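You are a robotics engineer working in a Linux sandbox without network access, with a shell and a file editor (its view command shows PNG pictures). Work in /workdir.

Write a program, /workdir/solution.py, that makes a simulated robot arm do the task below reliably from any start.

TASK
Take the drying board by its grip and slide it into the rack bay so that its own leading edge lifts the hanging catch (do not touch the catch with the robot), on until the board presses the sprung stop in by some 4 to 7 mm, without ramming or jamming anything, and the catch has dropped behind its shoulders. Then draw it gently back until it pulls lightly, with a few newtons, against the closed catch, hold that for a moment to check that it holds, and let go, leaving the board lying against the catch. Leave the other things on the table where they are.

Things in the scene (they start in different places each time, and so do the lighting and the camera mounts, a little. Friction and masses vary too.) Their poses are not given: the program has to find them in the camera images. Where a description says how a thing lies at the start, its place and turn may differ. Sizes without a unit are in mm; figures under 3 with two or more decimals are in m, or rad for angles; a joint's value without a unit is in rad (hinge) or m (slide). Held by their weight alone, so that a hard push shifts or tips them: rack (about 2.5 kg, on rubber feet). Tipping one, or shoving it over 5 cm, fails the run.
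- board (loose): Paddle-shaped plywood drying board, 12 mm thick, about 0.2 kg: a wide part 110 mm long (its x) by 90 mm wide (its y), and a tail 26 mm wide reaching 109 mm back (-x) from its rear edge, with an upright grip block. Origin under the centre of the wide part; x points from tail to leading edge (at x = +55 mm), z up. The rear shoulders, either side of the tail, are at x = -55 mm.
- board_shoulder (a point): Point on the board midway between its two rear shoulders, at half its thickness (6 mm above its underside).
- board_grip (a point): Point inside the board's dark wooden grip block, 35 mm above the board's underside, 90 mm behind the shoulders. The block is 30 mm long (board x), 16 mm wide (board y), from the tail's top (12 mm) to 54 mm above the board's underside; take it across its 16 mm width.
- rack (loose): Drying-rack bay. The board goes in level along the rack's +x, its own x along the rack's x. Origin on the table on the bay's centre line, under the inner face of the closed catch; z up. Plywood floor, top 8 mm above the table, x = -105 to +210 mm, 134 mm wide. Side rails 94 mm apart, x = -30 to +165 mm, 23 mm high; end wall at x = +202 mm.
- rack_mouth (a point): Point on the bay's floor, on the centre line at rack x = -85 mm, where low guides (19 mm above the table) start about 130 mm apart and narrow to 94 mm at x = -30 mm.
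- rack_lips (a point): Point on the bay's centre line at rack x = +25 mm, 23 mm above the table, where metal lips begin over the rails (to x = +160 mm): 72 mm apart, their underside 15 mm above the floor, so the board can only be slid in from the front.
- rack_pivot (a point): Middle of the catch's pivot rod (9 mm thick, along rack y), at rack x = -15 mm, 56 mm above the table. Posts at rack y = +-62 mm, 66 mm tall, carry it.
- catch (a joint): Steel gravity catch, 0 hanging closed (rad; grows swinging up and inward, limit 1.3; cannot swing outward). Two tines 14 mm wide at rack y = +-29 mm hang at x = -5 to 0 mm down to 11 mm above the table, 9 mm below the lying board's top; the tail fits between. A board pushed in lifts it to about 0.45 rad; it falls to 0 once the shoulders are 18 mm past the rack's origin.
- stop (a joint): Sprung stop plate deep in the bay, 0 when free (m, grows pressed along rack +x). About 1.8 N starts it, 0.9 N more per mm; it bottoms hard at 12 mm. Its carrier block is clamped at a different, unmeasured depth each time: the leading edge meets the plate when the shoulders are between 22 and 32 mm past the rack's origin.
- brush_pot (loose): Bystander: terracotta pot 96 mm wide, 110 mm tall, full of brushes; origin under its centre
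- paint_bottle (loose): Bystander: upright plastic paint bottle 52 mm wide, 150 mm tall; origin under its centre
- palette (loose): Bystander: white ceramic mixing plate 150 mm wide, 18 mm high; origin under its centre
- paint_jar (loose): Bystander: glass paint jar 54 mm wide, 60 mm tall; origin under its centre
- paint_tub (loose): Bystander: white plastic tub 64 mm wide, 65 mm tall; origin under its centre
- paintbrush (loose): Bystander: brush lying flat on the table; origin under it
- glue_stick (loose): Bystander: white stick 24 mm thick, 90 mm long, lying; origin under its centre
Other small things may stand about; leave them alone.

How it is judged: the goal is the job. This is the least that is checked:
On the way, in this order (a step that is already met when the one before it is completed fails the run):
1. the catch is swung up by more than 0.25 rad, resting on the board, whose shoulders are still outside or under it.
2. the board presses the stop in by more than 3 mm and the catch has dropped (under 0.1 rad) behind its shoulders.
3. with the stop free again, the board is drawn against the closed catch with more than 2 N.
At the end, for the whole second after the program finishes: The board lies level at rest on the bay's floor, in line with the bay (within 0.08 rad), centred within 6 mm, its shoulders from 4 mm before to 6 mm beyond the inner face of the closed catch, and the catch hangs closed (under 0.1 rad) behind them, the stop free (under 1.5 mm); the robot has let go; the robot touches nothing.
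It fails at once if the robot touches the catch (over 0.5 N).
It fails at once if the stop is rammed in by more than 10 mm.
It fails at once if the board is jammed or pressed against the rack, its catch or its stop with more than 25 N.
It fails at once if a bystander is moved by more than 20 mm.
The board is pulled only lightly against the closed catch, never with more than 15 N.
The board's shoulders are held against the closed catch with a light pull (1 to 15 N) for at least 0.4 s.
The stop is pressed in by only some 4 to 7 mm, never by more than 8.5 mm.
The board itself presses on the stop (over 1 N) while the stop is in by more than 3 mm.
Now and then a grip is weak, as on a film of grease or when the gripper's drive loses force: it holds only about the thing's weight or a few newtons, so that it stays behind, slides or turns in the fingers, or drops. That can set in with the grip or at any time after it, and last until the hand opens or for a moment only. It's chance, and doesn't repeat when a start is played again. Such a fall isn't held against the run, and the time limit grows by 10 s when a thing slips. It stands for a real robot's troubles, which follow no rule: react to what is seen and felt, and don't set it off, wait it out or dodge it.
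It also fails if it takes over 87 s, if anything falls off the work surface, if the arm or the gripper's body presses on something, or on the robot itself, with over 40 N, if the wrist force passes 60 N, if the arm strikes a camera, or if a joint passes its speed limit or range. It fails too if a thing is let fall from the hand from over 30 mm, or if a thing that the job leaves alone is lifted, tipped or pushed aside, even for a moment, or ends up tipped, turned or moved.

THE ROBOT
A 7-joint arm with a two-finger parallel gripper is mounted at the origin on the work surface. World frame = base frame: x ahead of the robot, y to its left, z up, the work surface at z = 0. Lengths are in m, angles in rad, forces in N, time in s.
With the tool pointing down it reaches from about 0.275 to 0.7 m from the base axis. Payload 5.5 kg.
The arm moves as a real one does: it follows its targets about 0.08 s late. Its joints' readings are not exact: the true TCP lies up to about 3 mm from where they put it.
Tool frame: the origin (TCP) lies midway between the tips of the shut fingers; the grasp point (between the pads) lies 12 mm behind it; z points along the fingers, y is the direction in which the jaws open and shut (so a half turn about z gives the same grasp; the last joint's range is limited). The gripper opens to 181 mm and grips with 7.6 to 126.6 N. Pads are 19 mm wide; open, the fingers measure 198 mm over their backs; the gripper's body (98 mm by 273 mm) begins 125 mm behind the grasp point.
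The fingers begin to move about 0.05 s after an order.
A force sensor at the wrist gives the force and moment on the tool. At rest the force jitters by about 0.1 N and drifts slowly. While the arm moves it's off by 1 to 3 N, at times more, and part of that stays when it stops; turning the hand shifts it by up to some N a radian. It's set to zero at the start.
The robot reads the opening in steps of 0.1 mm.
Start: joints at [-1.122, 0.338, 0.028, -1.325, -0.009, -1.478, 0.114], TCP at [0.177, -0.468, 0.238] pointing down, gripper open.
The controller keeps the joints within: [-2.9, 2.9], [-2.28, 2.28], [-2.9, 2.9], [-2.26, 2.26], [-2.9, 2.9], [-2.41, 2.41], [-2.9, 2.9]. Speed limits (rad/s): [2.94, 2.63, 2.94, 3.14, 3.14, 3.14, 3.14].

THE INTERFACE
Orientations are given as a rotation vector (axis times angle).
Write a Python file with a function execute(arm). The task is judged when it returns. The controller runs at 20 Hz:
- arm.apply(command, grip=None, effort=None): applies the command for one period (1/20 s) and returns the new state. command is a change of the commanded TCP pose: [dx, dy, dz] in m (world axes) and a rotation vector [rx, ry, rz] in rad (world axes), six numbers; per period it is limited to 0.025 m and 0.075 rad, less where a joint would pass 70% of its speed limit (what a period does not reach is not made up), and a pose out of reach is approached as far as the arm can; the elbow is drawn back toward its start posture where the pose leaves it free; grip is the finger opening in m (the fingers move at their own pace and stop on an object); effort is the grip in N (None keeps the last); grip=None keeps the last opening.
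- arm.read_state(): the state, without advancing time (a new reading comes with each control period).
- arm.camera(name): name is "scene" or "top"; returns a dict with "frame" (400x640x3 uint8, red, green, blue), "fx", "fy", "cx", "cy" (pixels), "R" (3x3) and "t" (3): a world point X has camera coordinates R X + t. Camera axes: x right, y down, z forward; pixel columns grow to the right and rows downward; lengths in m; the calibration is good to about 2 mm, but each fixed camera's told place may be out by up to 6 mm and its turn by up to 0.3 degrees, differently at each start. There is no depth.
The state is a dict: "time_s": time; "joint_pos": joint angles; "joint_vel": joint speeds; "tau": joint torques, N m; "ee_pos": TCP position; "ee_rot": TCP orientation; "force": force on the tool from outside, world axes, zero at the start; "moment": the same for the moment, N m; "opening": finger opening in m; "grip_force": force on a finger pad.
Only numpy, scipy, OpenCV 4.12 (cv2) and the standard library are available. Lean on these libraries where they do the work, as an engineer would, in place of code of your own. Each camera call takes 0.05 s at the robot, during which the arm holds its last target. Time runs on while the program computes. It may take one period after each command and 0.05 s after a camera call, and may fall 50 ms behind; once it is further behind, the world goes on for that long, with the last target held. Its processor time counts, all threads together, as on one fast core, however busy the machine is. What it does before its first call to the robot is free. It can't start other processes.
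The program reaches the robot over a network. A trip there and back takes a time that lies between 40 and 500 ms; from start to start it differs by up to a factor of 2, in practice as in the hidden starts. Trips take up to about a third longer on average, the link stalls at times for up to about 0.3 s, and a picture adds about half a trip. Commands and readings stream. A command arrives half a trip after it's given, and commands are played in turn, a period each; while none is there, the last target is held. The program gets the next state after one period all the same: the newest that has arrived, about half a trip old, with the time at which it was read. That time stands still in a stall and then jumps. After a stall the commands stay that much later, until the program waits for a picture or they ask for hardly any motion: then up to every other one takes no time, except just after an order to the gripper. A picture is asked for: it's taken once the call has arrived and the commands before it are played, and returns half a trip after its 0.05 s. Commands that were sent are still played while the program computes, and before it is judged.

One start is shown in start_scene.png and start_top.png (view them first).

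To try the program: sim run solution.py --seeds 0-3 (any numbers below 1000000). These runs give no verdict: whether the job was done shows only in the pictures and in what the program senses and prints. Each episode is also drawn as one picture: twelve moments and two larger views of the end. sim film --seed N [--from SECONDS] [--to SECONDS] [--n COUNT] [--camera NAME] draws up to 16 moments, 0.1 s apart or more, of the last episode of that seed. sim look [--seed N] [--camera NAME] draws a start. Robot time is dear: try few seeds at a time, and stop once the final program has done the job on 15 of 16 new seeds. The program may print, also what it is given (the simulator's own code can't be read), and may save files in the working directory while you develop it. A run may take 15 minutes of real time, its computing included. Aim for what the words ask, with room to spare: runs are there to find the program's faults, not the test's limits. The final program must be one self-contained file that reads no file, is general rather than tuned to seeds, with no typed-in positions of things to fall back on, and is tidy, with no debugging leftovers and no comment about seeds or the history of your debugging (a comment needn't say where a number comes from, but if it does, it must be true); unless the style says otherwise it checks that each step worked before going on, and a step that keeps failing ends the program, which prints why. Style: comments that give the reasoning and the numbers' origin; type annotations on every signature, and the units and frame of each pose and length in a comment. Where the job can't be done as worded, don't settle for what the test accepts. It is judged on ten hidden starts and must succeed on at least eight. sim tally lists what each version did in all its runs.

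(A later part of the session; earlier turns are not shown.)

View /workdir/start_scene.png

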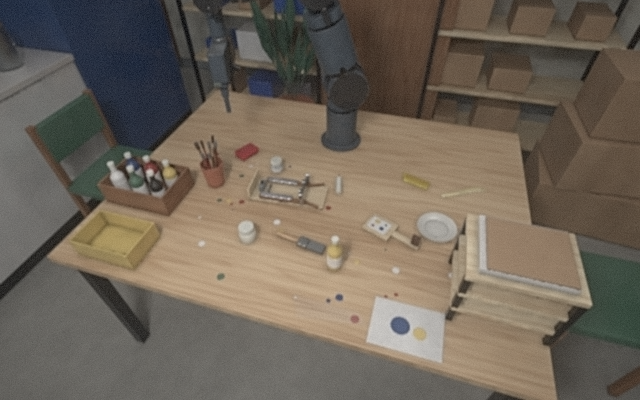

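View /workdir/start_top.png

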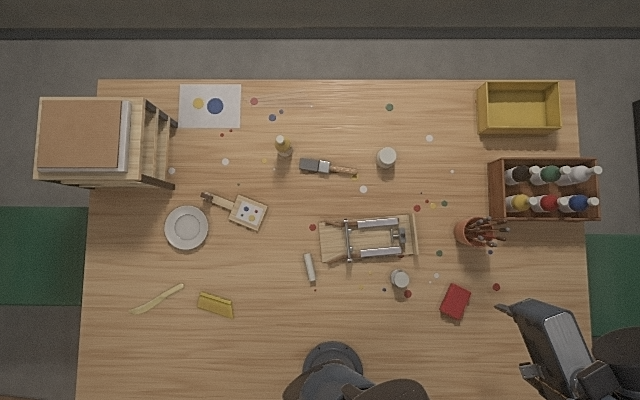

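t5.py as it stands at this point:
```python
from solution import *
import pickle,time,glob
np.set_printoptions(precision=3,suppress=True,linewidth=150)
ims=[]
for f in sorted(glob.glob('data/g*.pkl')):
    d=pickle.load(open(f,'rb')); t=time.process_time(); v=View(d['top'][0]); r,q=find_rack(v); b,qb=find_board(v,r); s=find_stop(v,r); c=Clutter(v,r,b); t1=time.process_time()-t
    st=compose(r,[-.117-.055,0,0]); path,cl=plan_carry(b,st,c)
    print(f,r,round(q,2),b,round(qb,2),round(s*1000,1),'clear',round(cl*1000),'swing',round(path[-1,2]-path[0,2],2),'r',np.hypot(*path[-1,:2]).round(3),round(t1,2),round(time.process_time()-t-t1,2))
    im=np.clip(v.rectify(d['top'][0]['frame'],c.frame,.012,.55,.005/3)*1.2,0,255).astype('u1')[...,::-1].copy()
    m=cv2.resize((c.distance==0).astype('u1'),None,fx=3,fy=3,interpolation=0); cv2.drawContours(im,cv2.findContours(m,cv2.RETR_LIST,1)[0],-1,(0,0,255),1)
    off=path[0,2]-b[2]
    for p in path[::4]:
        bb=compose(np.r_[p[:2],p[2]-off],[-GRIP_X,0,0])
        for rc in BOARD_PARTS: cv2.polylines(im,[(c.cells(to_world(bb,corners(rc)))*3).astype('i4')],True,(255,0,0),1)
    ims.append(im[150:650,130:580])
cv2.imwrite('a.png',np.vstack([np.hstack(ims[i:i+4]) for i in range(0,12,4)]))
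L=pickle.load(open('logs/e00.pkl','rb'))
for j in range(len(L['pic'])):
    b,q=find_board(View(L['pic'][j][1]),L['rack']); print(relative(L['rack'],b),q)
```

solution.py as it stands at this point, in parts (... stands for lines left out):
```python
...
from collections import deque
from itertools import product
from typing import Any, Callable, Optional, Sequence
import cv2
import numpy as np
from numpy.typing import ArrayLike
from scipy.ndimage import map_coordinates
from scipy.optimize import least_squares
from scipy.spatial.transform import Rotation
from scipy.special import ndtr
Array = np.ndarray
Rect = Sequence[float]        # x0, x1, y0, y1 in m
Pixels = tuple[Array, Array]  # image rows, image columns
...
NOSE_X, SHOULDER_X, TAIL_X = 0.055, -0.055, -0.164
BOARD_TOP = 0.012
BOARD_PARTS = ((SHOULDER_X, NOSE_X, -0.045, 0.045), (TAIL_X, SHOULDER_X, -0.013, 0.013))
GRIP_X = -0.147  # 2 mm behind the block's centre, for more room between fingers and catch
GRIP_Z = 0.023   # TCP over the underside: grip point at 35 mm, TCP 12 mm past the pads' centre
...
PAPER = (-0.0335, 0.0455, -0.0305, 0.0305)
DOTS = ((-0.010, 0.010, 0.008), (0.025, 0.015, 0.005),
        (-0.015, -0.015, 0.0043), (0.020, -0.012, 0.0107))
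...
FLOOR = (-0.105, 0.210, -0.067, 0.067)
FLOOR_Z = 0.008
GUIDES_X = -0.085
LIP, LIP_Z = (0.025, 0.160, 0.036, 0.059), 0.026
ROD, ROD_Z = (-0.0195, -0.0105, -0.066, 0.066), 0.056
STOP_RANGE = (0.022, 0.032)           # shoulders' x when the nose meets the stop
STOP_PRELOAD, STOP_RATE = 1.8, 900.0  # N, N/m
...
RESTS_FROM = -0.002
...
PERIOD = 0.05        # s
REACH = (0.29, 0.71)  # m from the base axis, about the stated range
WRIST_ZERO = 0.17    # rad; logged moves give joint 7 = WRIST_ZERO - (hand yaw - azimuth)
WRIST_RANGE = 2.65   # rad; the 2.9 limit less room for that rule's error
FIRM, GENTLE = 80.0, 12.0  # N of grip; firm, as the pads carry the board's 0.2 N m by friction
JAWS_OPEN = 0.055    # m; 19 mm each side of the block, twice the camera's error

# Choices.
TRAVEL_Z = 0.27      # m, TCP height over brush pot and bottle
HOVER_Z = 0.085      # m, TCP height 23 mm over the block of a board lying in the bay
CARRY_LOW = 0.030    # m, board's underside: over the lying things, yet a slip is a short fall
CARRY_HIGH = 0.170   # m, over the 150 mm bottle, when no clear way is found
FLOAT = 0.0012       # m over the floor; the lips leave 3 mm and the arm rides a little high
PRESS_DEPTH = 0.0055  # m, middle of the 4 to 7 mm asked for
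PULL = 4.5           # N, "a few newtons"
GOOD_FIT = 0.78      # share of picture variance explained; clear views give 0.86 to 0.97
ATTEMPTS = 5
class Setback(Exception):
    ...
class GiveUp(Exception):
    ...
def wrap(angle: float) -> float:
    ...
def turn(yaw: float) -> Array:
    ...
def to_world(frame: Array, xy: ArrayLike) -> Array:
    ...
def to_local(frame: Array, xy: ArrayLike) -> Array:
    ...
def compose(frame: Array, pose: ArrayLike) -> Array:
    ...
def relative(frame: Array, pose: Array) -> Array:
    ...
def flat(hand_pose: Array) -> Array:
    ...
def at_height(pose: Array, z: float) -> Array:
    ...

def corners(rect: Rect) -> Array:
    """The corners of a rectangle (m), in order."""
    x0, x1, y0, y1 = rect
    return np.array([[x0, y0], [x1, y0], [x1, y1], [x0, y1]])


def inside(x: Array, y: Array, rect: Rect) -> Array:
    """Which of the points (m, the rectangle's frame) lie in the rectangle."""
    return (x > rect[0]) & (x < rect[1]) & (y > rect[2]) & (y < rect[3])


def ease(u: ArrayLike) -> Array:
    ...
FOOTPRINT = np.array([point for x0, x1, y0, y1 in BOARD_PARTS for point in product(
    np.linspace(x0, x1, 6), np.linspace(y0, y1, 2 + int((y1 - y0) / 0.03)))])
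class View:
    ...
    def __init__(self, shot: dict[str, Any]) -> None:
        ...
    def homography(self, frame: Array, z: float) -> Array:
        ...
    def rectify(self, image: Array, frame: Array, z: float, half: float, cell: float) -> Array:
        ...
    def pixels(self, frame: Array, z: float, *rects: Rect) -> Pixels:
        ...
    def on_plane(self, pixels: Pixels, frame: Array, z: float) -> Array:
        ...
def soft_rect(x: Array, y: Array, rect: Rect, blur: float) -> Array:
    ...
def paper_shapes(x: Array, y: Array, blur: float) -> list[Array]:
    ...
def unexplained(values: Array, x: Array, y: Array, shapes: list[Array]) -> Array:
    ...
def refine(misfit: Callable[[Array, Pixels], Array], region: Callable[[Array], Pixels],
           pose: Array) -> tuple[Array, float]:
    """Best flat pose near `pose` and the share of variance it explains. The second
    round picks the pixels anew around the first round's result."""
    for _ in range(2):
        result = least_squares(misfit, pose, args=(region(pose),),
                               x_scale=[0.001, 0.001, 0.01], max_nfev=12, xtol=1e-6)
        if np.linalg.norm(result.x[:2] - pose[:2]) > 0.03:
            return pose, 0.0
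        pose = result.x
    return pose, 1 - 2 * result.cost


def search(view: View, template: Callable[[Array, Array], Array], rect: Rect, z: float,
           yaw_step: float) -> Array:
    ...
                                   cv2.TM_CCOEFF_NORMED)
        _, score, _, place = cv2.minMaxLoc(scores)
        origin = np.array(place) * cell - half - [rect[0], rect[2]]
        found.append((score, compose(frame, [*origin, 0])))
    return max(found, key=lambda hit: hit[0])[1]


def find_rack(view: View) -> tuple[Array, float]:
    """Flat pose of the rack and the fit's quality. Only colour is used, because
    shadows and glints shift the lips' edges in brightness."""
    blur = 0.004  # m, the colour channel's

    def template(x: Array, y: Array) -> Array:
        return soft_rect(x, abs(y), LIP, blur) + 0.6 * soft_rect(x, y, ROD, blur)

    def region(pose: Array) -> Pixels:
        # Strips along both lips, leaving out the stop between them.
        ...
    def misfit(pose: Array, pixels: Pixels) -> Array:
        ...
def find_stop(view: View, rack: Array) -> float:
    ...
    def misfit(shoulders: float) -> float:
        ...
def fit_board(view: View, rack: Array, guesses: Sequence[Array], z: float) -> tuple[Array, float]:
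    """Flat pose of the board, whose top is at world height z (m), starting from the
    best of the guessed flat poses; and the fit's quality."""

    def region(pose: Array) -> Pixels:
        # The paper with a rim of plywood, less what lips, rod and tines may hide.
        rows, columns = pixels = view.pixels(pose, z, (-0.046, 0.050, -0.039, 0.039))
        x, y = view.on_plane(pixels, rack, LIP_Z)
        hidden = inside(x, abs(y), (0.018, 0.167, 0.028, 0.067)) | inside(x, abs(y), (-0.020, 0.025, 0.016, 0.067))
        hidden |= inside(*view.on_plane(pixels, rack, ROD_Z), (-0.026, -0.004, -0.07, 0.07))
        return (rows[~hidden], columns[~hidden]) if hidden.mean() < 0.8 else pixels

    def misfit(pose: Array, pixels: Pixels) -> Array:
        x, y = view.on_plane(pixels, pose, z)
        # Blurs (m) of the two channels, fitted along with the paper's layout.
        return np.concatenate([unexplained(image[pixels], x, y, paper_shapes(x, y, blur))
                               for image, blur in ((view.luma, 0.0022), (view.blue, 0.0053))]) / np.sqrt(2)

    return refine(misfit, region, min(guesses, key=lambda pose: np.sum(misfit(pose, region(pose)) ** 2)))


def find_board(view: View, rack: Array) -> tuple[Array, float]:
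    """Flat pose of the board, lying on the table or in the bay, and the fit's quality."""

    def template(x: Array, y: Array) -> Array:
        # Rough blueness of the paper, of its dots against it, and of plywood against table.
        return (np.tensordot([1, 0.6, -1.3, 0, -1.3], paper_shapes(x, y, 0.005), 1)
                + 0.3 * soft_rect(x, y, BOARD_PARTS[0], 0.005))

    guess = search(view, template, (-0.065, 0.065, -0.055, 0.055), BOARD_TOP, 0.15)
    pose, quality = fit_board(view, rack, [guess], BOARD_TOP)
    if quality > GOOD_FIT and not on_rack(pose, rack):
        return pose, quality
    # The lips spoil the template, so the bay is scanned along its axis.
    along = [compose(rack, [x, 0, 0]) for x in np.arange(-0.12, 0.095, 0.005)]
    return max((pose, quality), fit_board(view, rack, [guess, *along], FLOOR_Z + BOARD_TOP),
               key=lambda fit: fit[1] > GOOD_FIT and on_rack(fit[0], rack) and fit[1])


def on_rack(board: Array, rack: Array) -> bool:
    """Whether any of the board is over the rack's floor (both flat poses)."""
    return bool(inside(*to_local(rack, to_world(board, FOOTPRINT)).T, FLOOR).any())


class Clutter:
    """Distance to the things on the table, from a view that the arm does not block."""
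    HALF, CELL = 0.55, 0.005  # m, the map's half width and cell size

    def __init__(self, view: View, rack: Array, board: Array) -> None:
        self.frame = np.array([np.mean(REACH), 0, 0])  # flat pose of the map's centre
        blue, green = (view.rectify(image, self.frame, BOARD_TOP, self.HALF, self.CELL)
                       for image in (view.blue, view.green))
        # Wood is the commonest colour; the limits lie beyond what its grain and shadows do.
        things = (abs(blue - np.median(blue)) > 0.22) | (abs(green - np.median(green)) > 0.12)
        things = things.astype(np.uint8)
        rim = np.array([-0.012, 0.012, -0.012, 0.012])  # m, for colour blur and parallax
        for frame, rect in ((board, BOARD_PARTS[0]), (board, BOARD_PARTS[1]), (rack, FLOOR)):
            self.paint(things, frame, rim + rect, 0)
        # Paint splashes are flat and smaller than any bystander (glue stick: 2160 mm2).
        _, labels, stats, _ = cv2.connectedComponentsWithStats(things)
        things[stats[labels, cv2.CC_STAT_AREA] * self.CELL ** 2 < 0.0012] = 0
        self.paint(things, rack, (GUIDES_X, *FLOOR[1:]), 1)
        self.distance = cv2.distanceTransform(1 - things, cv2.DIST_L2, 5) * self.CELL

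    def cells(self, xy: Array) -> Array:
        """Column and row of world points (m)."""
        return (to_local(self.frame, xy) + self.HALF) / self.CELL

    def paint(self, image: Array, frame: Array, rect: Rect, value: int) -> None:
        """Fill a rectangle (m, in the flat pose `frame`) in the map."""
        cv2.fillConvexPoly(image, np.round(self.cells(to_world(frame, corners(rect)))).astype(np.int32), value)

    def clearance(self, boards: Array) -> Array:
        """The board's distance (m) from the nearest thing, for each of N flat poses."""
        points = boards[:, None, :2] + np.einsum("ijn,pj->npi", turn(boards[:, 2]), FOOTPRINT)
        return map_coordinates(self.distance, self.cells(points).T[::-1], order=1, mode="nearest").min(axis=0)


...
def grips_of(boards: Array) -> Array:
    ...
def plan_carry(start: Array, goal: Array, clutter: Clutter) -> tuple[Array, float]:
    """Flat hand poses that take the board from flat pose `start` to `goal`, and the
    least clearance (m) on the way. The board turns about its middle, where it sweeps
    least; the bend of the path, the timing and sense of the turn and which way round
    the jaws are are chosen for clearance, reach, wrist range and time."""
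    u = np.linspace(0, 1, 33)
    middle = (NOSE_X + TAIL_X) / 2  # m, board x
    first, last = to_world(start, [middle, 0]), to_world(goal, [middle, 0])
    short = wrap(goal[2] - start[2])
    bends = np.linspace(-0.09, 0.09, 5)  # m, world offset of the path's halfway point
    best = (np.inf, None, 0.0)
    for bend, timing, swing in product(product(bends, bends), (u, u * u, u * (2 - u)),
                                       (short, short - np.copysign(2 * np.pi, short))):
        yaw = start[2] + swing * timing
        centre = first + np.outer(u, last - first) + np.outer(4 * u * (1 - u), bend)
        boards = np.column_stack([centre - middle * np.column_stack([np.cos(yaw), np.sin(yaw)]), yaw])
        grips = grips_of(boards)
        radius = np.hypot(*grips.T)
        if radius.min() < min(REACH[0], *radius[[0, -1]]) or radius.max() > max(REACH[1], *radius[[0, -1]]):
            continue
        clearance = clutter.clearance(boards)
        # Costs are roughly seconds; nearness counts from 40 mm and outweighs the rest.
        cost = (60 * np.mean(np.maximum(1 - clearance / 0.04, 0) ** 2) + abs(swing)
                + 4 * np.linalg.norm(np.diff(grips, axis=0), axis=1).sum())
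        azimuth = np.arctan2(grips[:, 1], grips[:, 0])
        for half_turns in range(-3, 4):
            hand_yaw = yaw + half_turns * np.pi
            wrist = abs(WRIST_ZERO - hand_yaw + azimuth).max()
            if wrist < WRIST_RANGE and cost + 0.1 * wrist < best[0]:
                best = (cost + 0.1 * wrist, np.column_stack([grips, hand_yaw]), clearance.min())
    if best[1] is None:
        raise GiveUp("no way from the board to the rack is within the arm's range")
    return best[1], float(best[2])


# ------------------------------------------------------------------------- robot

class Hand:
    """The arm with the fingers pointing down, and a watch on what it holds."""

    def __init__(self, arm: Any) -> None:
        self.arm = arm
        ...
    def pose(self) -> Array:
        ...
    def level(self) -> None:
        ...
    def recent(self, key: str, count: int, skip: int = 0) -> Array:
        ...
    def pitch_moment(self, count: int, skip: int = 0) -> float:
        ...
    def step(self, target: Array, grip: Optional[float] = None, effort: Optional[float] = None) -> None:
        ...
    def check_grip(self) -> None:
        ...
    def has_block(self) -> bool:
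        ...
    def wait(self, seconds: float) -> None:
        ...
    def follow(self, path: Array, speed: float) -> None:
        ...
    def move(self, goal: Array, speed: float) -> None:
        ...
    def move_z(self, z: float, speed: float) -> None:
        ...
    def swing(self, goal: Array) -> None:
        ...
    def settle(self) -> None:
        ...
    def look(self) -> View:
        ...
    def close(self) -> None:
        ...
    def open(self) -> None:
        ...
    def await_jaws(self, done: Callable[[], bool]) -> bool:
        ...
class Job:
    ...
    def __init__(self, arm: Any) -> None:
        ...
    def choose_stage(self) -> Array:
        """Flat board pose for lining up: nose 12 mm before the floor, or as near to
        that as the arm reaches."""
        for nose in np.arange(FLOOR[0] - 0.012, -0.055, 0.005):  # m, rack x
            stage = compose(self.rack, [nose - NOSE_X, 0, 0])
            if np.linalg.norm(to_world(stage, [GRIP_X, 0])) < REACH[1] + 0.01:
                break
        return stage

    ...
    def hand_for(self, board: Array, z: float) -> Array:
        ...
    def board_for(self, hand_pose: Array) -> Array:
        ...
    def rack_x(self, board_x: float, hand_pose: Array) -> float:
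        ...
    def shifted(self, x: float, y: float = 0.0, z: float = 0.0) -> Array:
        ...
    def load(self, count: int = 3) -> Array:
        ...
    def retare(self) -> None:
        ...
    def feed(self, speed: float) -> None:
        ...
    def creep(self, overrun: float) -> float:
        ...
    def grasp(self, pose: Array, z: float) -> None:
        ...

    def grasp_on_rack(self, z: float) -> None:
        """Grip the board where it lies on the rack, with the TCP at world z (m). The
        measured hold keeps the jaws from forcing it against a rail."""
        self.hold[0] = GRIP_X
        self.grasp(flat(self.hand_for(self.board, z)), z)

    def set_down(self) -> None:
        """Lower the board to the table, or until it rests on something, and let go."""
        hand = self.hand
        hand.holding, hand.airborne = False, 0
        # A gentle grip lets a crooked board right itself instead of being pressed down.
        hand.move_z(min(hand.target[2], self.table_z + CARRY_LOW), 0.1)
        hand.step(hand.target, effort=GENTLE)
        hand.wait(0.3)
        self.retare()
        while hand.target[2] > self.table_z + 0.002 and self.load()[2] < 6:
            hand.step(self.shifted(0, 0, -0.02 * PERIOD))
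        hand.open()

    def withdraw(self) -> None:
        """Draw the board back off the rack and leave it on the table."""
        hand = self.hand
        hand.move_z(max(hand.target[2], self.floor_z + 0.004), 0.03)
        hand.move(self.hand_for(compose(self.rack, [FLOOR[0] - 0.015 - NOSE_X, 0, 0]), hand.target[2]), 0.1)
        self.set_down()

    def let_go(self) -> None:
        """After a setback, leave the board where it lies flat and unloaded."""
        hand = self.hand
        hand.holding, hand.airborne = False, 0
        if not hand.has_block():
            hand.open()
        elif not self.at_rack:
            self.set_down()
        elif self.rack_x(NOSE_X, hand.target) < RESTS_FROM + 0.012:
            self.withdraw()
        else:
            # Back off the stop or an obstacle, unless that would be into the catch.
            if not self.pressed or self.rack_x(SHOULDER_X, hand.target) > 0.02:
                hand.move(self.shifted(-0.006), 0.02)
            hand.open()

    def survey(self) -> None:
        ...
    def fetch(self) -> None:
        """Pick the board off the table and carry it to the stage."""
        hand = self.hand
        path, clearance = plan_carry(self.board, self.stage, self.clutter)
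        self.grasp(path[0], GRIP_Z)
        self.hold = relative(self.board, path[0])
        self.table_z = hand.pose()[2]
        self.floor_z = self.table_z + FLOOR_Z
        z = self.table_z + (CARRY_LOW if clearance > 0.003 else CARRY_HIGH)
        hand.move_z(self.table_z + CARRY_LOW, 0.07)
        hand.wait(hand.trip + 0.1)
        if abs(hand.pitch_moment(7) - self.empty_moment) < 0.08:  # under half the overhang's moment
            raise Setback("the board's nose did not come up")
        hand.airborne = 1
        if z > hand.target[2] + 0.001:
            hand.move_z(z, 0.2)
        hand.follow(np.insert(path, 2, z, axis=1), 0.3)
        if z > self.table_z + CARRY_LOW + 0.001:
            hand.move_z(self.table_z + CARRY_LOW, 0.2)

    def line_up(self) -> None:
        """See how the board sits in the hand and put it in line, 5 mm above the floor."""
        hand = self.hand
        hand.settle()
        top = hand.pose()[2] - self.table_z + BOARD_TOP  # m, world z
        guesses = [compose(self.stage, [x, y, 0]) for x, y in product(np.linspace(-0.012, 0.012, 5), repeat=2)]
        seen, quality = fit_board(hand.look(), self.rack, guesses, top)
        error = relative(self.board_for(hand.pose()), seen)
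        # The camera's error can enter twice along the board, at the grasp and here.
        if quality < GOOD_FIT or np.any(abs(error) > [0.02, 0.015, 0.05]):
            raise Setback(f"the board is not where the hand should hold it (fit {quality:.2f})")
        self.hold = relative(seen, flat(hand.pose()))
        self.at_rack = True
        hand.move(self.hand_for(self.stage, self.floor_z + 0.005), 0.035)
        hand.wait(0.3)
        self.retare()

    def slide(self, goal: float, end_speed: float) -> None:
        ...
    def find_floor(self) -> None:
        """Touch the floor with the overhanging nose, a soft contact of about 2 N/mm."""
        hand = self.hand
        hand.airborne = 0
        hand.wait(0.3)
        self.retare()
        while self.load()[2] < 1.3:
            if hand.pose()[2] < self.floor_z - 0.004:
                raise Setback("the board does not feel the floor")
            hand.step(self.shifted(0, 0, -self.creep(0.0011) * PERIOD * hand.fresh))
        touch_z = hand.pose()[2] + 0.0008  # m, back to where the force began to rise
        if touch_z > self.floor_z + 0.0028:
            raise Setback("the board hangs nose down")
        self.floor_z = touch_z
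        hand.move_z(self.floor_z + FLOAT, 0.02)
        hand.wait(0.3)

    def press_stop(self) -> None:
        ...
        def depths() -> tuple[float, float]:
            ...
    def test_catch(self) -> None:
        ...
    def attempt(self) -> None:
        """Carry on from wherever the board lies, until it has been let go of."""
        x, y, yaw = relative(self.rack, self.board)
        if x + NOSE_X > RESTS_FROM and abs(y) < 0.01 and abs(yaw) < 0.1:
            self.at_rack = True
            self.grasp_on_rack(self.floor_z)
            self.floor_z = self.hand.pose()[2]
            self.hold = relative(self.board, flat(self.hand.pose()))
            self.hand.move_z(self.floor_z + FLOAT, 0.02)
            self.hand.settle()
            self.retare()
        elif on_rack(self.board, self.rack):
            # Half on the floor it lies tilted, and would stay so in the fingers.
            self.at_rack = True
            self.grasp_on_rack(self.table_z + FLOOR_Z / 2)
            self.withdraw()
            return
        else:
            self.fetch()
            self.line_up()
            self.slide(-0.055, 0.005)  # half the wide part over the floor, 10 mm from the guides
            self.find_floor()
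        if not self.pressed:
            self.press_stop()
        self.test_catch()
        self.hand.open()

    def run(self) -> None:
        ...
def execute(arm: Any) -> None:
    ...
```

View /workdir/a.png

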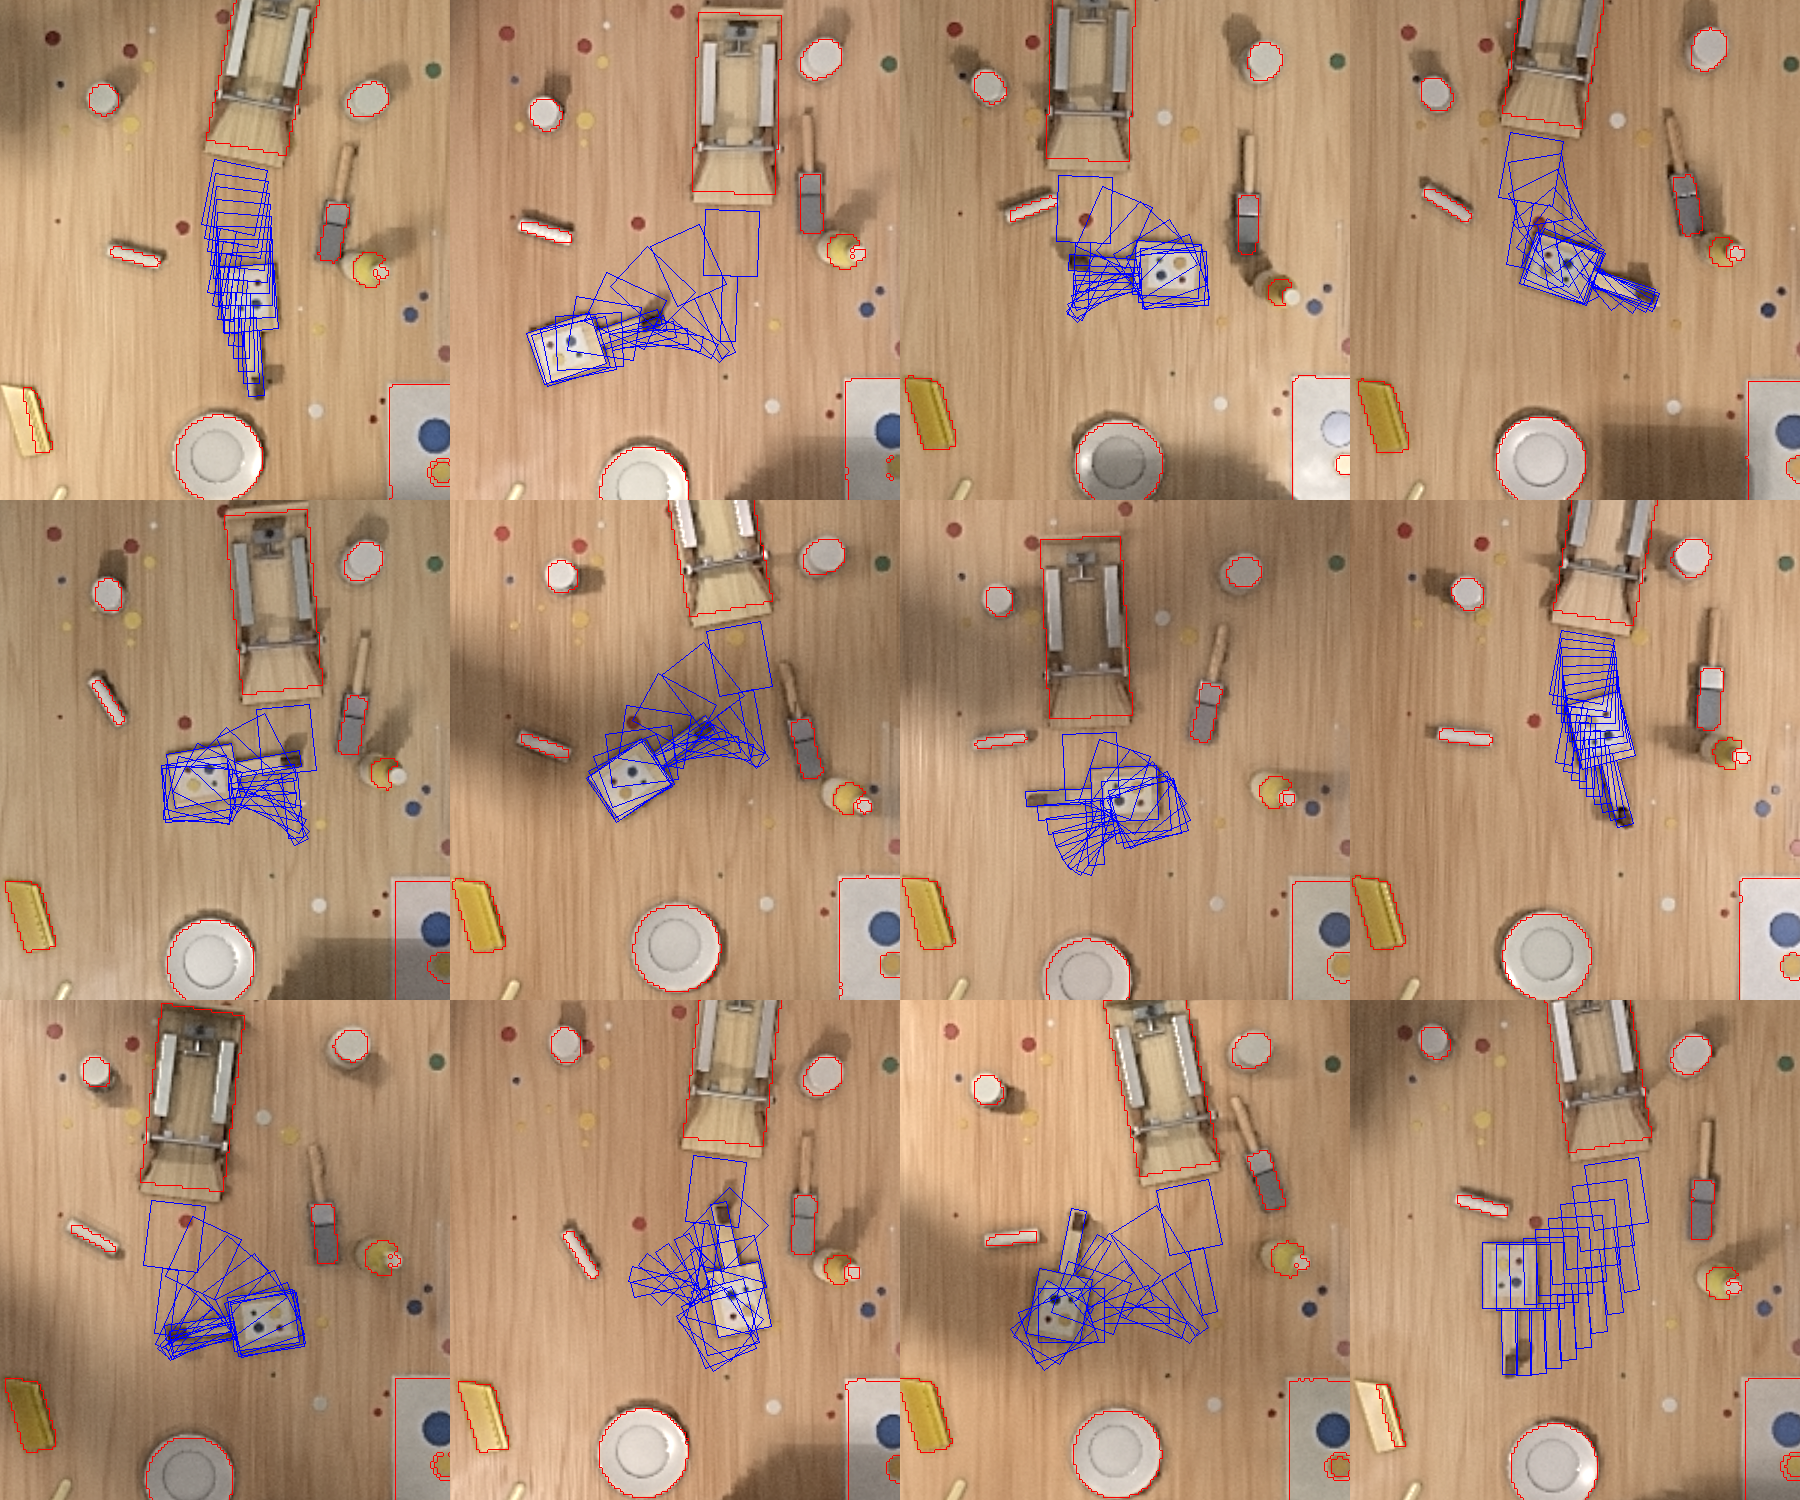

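```bash
cd /workdir; cat > ed.py <<'E'
import re
def edit(pairs,fn='solution.py'):
    s=open(fn).read()
    for a,b in pairs:
        if isinstance(a,tuple):
            i=s.index(a[0]); j=s.index(a[1],i); s=s[:i]+b+s[j:]
        else:
            assert s.count(a)>=1,a
            s=s.replace(a,b)
    open(fn,'w').write(s)
E
cat > e1.py <<'E'
from ed import edit
edit([
(("CARRY_LOW = ","FLOAT ="),'''CARRY = 0.030        # m, board's underside: over the lying things, yet a slip is a short fall
LANDING_X = -0.045   # m, rack x of the nose on coming down; the guides leave 7 mm each side
'''),
("CARRY_LOW","CARRY"),
('''    return refine(misfit, region, min(guesses, key=lambda pose: np.sum(misfit(pose, region(pose)) ** 2)))
''','''    board, quality = refine(misfit, region, min(guesses, key=lambda pose: np.sum(misfit(pose, region(pose)) ** 2)))
    # A plain white lid fits the paper's outline too, but has no dark dots.
    paper = np.median(view.luma[view.pixels(board, z, PAPER)])
    dots = cv2.perspectiveTransform(np.array(DOTS)[None, :3, :2].copy(), view.homography(board, z))[0]
    dark = map_coordinates(view.luma, dots.T[::-1], order=1, mode="nearest") < 0.75 * paper
    return board, quality if dark.sum() >= 2 else 0.0
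'''),
(('''    return max((pose, quality), fit_board''','def on_rack'),'''    raised, raised_quality = fit_board(view, rack, [guess, *along], FLOOR_Z + BOARD_TOP)
    return (raised, raised_quality) if raised_quality > GOOD_FIT and on_rack(raised, rack) else (pose, quality)


'''),
('''def on_rack(board: Array, rack: Array) -> bool:
    """Whether any of the board is over the rack's floor (both flat poses)."""
    return bool(inside(*to_local(rack, to_world(board, FOOTPRINT)).T, FLOOR).any())
''','''def on_rack(board: Array, rack: Array, margin: float = 0.0) -> bool:
    """Whether any of the board is within `margin` (m) of the rack's floor (flat poses)."""
    return bool(inside(*to_local(rack, to_world(board, FOOTPRINT)).T, grown(FLOOR, margin)).any())
'''),
('''def inside(x''','''def grown(rect: Rect, margin: float) -> Rect:
    """A rectangle widened by `margin` (m) on every side."""
    return np.add(rect, [-margin, margin, -margin, margin])


def inside(x'''),
(('''        blue, green = (view.rectify''','''        self.distance ='''),'''        # Wood is the commonest colour; the limits lie beyond what its grain and shadows do.
        workspace = view.pixels(self.frame, 0.0, grown((0, 0, 0, 0), 0.3))
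        things = np.uint8((abs(view.blue - np.median(view.blue[workspace])) > 0.22)
                          | (abs(view.green - np.median(view.green[workspace])) > 0.12))
        for frame, rect in ((board, BOARD_PARTS[0]), (board, BOARD_PARTS[1]), (rack, FLOOR)):
            things[view.pixels(frame, BOARD_TOP, grown(rect, 0.012))] = 0  # with its blurred rim
        # Paint splashes are flat, and smaller than the glue stick's 190 or so pixels.
        _, labels, stats, _ = cv2.connectedComponentsWithStats(things)
        things[stats[labels, cv2.CC_STAT_AREA] < 105] = 0
        # Heights are unknown, and a tall thing stands nearer the camera than it appears.
        things = np.maximum(*(view.rectify(things, self.frame, z, self.HALF, self.CELL) for z in (0.01, 0.08)))
        walls = self.cells(to_world(rack, corners((GUIDES_X, *FLOOR[1:]))))
        cv2.fillConvexPoly(things, np.round(walls).astype(np.int32), 1)
'''),
(('''    def paint(self''','''    def clearance'''),''),
('''-> tuple[Array, float]:
    """Flat hand poses that take the board from flat pose `start` to `goal`, and the
    least clearance (m) on the way. The board turns about its middle, where it sweeps
    least; the bend of the path, the timing and sense of the turn and which way round
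    the jaws are are chosen for clearance, reach, wrist range and time."""''','''-> Array:
    """Flat hand poses that take the board from flat pose `start` to `goal`. The board
    turns about its middle, where it sweeps least. The path's bend, the turn's timing and
    sense, and the way round of the jaws are chosen for clearance, reach, wrist and time."""'''),
("best = (np.inf, None, 0.0)","best_cost, best = np.inf, None"),
(('''            if wrist < WRIST_RANGE''','# ------------------------------------------------------------------------- robot'),'''            if wrist < WRIST_RANGE and cost + 0.1 * wrist < best_cost:
                best_cost, best = cost + 0.1 * wrist, np.column_stack([grips, hand_yaw])
    if best is None:
        raise GiveUp("no way from the board to the rack is within the arm's range")
    return best


def free_spot(board: Array, rack: Array, clutter: Clutter) -> Array:
    """The flat pose nearest `board`, at its heading, where it can be left on the table."""
    steps = np.linspace(-0.12, 0.12, 25)  # m, board frame
    spots = np.array([compose(board, [x, y, 0]) for x, y in product(steps, steps)])
    radius = np.hypot(*grips_of(spots).T)
    cost = (np.hypot(*(spots - board)[:, :2].T) + 5 * np.maximum(0.02 - clutter.clearance(spots), 0)
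            + (radius < REACH[0]) + (radius > REACH[1]))
    return next((spot for spot in spots[np.argsort(cost)] if not on_rack(spot, rack, 0.011)), board)


'''),
("np.arange(FLOOR[0] - 0.012, -0.055, 0.005)","np.arange(FLOOR[0] - 0.012, LANDING_X, 0.005)"),
(('''    def set_down(self)''','''    def let_go'''),'''    def set_down(self) -> None:
        """Lower the board onto a free spot of the table nearby, and let go."""
        hand = self.hand
        hand.holding, hand.airborne = False, 0
        spot = free_spot(self.board_for(hand.target), self.rack, self.clutter)
        hand.move(self.hand_for(spot, hand.target[2]), 0.12)
        # A gentle grip lets a crooked board right itself instead of being pressed down.
        hand.step(hand.target, effort=GENTLE)
        hand.wait(0.3)
        self.retare()
        while hand.target[2] > self.table_z + 0.002 and self.load()[2] < 6:
            hand.step(self.shifted(0, 0, -0.025 * PERIOD))
        hand.open()

    def withdraw(self) -> None:
        """Draw the board back from the catch, lift it out and leave it on the table."""
        hand = self.hand
        back = min(LANDING_X - self.rack_x(NOSE_X, hand.target), 0.0)
        if back:
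            hand.move(self.shifted(back, 0, max(self.floor_z + 0.002 - hand.target[2], 0)), 0.08)
        hand.move_z(self.table_z + CARRY, 0.07)
        self.set_down()

'''),
("path, clearance = plan_carry","path = plan_carry"),
("        z = self.table_z + (CARRY if clearance > 0.003 else CARRY_HIGH)\n",""),
(("        if z > hand.target[2] + 0.001:","    def line_up"),'''        hand.follow(np.insert(path, 2, hand.target[2], axis=1), 0.3)

'''),
("put it in line, 5 mm above the floor.","put it in line with the bay."),
('''        hand.move(self.hand_for(self.stage, self.floor_z + 0.005), 0.035)
        hand.wait(0.3)
''','''        hand.move(self.hand_for(self.stage, hand.target[2]), 0.03)
'''),
(('''        hand.airborne = 0
        hand.wait(0.3)''','''        touch_z ='''),'''        hand.airborne = 0
        slow = self.creep(0.0011)
        speed = 0.0
        while self.load()[2] < 1.3:
            if hand.pose()[2] < self.floor_z - 0.004:
                raise Setback("the board does not feel the floor")
            above = hand.target[2] - self.floor_z - 0.003  # m over the highest likely touch
            speed = min(speed + 0.003, 0.02, slow + 2.5 * max(above, 0))
            hand.step(self.shifted(0, 0, -speed * PERIOD * hand.fresh))
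'''),
("self.slide(-0.055, 0.005)  # half the wide part over the floor, 10 mm from the guides","self.slide(LANDING_X, 0.005)\n            self.retare()"),
])
E
python3 e1.py; sed -i 's/path,cl=plan_carry(b,st,c)/path=plan_carry(b,st,c); cl=0; print(relative(st,free_spot(st,r,c)))/' t5.py; python3 t5.py
cat > wrap.py <<'E'

import pickle as _pk, sys as _sys, time as _tm, os as _os
_execute=execute
class _Log:
    def __init__(s,arm): s.arm=arm; s.L={'s':[],'pic':[],'mark':[]}; s.job=None; s.inj=None
    def read_state(s): return s.arm.read_state()
    def camera(s,n):
        c=s.arm.camera(n); s.L['pic'].append((len(s.L['s']),c)); return c
    def apply(s,c,grip=None,effort=None):
        f=_sys._getframe(1); tgt=f.f_locals.get('target',f.f_locals['self'].target); name=None
        while f:
            if isinstance(f.f_locals.get('self'),Job):
                s.job=f.f_locals['self']
                if f.f_code.co_name not in('attempt','run'): name=f.f_code.co_name
            f=f.f_back
        if 'INJECT' in globals(): grip,effort=INJECT(s,name,grip,effort)
        st=s.arm.apply(c,grip=grip,effort=effort); s.L['s'].append((np.array(tgt),st))
        if name and (not s.L['mark'] or s.L['mark'][-1][0]!=name): s.L['mark'].append((name,len(s.L['s'])))
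        return st
def execute(arm):
    a=_Log(arm)
    try: _execute(a)
    finally:
        j=a.job; a.L['rack']=j.rack; fn='logs/r%d.pkl'%(int(_tm.time()*1000)%10**7 if False else abs(int(j.rack[0]*1e4))*10**4+abs(int(j.rack[1]*1e4)))
        _pk.dump(a.L,open(fn,'wb')); print(fn,'trip %.2f'%j.hand.trip,'floor-table %.1f'%((j.floor_z-j.table_z)*1e3),'hold',np.round(j.hold,4))
        print(' '.join('%s@%.1f'%(n,a.L['s'][i-1][1]['time_s']) for n,i in a.L['mark']))
E
cat solution.py wrap.py > dev.py
```

```text
[0. 0. 0.]
data/g00.pkl [ 0.592 -0.139 -1.372] 0.88 [ 0.582  0.197 -1.648] 0.97 27.8 clear 0 swing 0.28 r 0.557 1.04 0.12
[0. 0. 0.]
data/g01.pkl [ 0.641 -0.067 -1.54 ] 0.88 [0.361 0.281 2.818] 0.97 31.8 clear 0 swing 1.93 r 0.679 1.33 0.1
[0.   0.02 0.  ]
data/g02.pkl [ 0.481 -0.123 -1.532] 0.89 [0.612 0.149 0.066] 0.98 30.5 clear 0 swing -1.6 r 0.508 1.07 0.12
[0. 0. 0.]
data/g03.pkl [ 0.499 -0.187 -1.396] 0.87 [ 0.516  0.146 -2.839] 0.97 27.3 clear 0 swing 1.44 r 0.461 0.92 0.08
[0. 0. 0.]
data/g04.pkl [ 0.627 -0.071 -1.669] 0.91 [0.506 0.16  2.966] 0.97 23.5 clear 0 swing 1.65 r 0.703 0.8 0.07
[0. 0. 0.]
data/g05.pkl [ 0.617 -0.204 -1.759] 0.88 [0.467 0.166 2.515] 0.97 34.0 clear 0 swing 2.01 r 0.686 0.92 0.08
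[0. 0. 0.]
data/g06.pkl [ 0.476 -0.028 -1.623] 0.91 [ 0.541  0.19  -0.048] 0.98 29.8 clear 0 swing -1.58 r 0.572 0.97 0.12
[0. 0. 0.]
data/g07.pkl [ 0.584 -0.19  -1.388] 0.89 [ 0.584  0.084 -1.828] 0.97 31.0 clear 0 swing 0.44 r 0.54 0.94 0.08
[0. 0. 0.]
data/g08.pkl [ 0.478 -0.077 -1.45 ] 0.87 [ 0.606  0.234 -0.127] 0.97 26.0 clear 0 swing -1.32 r 0.501 0.79 0.13
[0. 0. 0.]
data/g09.pkl [ 0.63  -0.151 -1.451] 0.89 [0.647 0.199 1.367] 0.98 23.8 clear 0 swing -2.82 r 0.615 0.98 0.1
[0. 0. 0.]
data/g10.pkl [ 0.613 -0.106 -1.779] 0.86 [0.432 0.21  1.772] 0.97 32.3 clear 0 swing 2.73 r 0.71 0.95 0.09
[0. 0. 0.]
data/g11.pkl [ 0.584 -0.147 -1.727] 0.9 [ 0.433  0.16  -1.575] 0.96 27.0 clear 0 swing -0.15 r 0.656 0.89 0.11
[-0.356 -0.268 -1.925] 0.9717348020907556
[ 0.144  0.142 -2.213] 0.0
[ 0.143  0.142 -2.232] 0.0
[-0.12   0.01   0.007] 0.934510213566828
[-0.12  -0.     0.011] 0.9088318337595584
[ 0.068 -0.     0.01 ] 0.9520225275637595
[ 0.09  -0.     0.018] 0.9512695923746636
[ 0.055 -0.001  0.011] 0.9615928970260209
[ 0.055 -0.001  0.001] 0.9549221788766519
```

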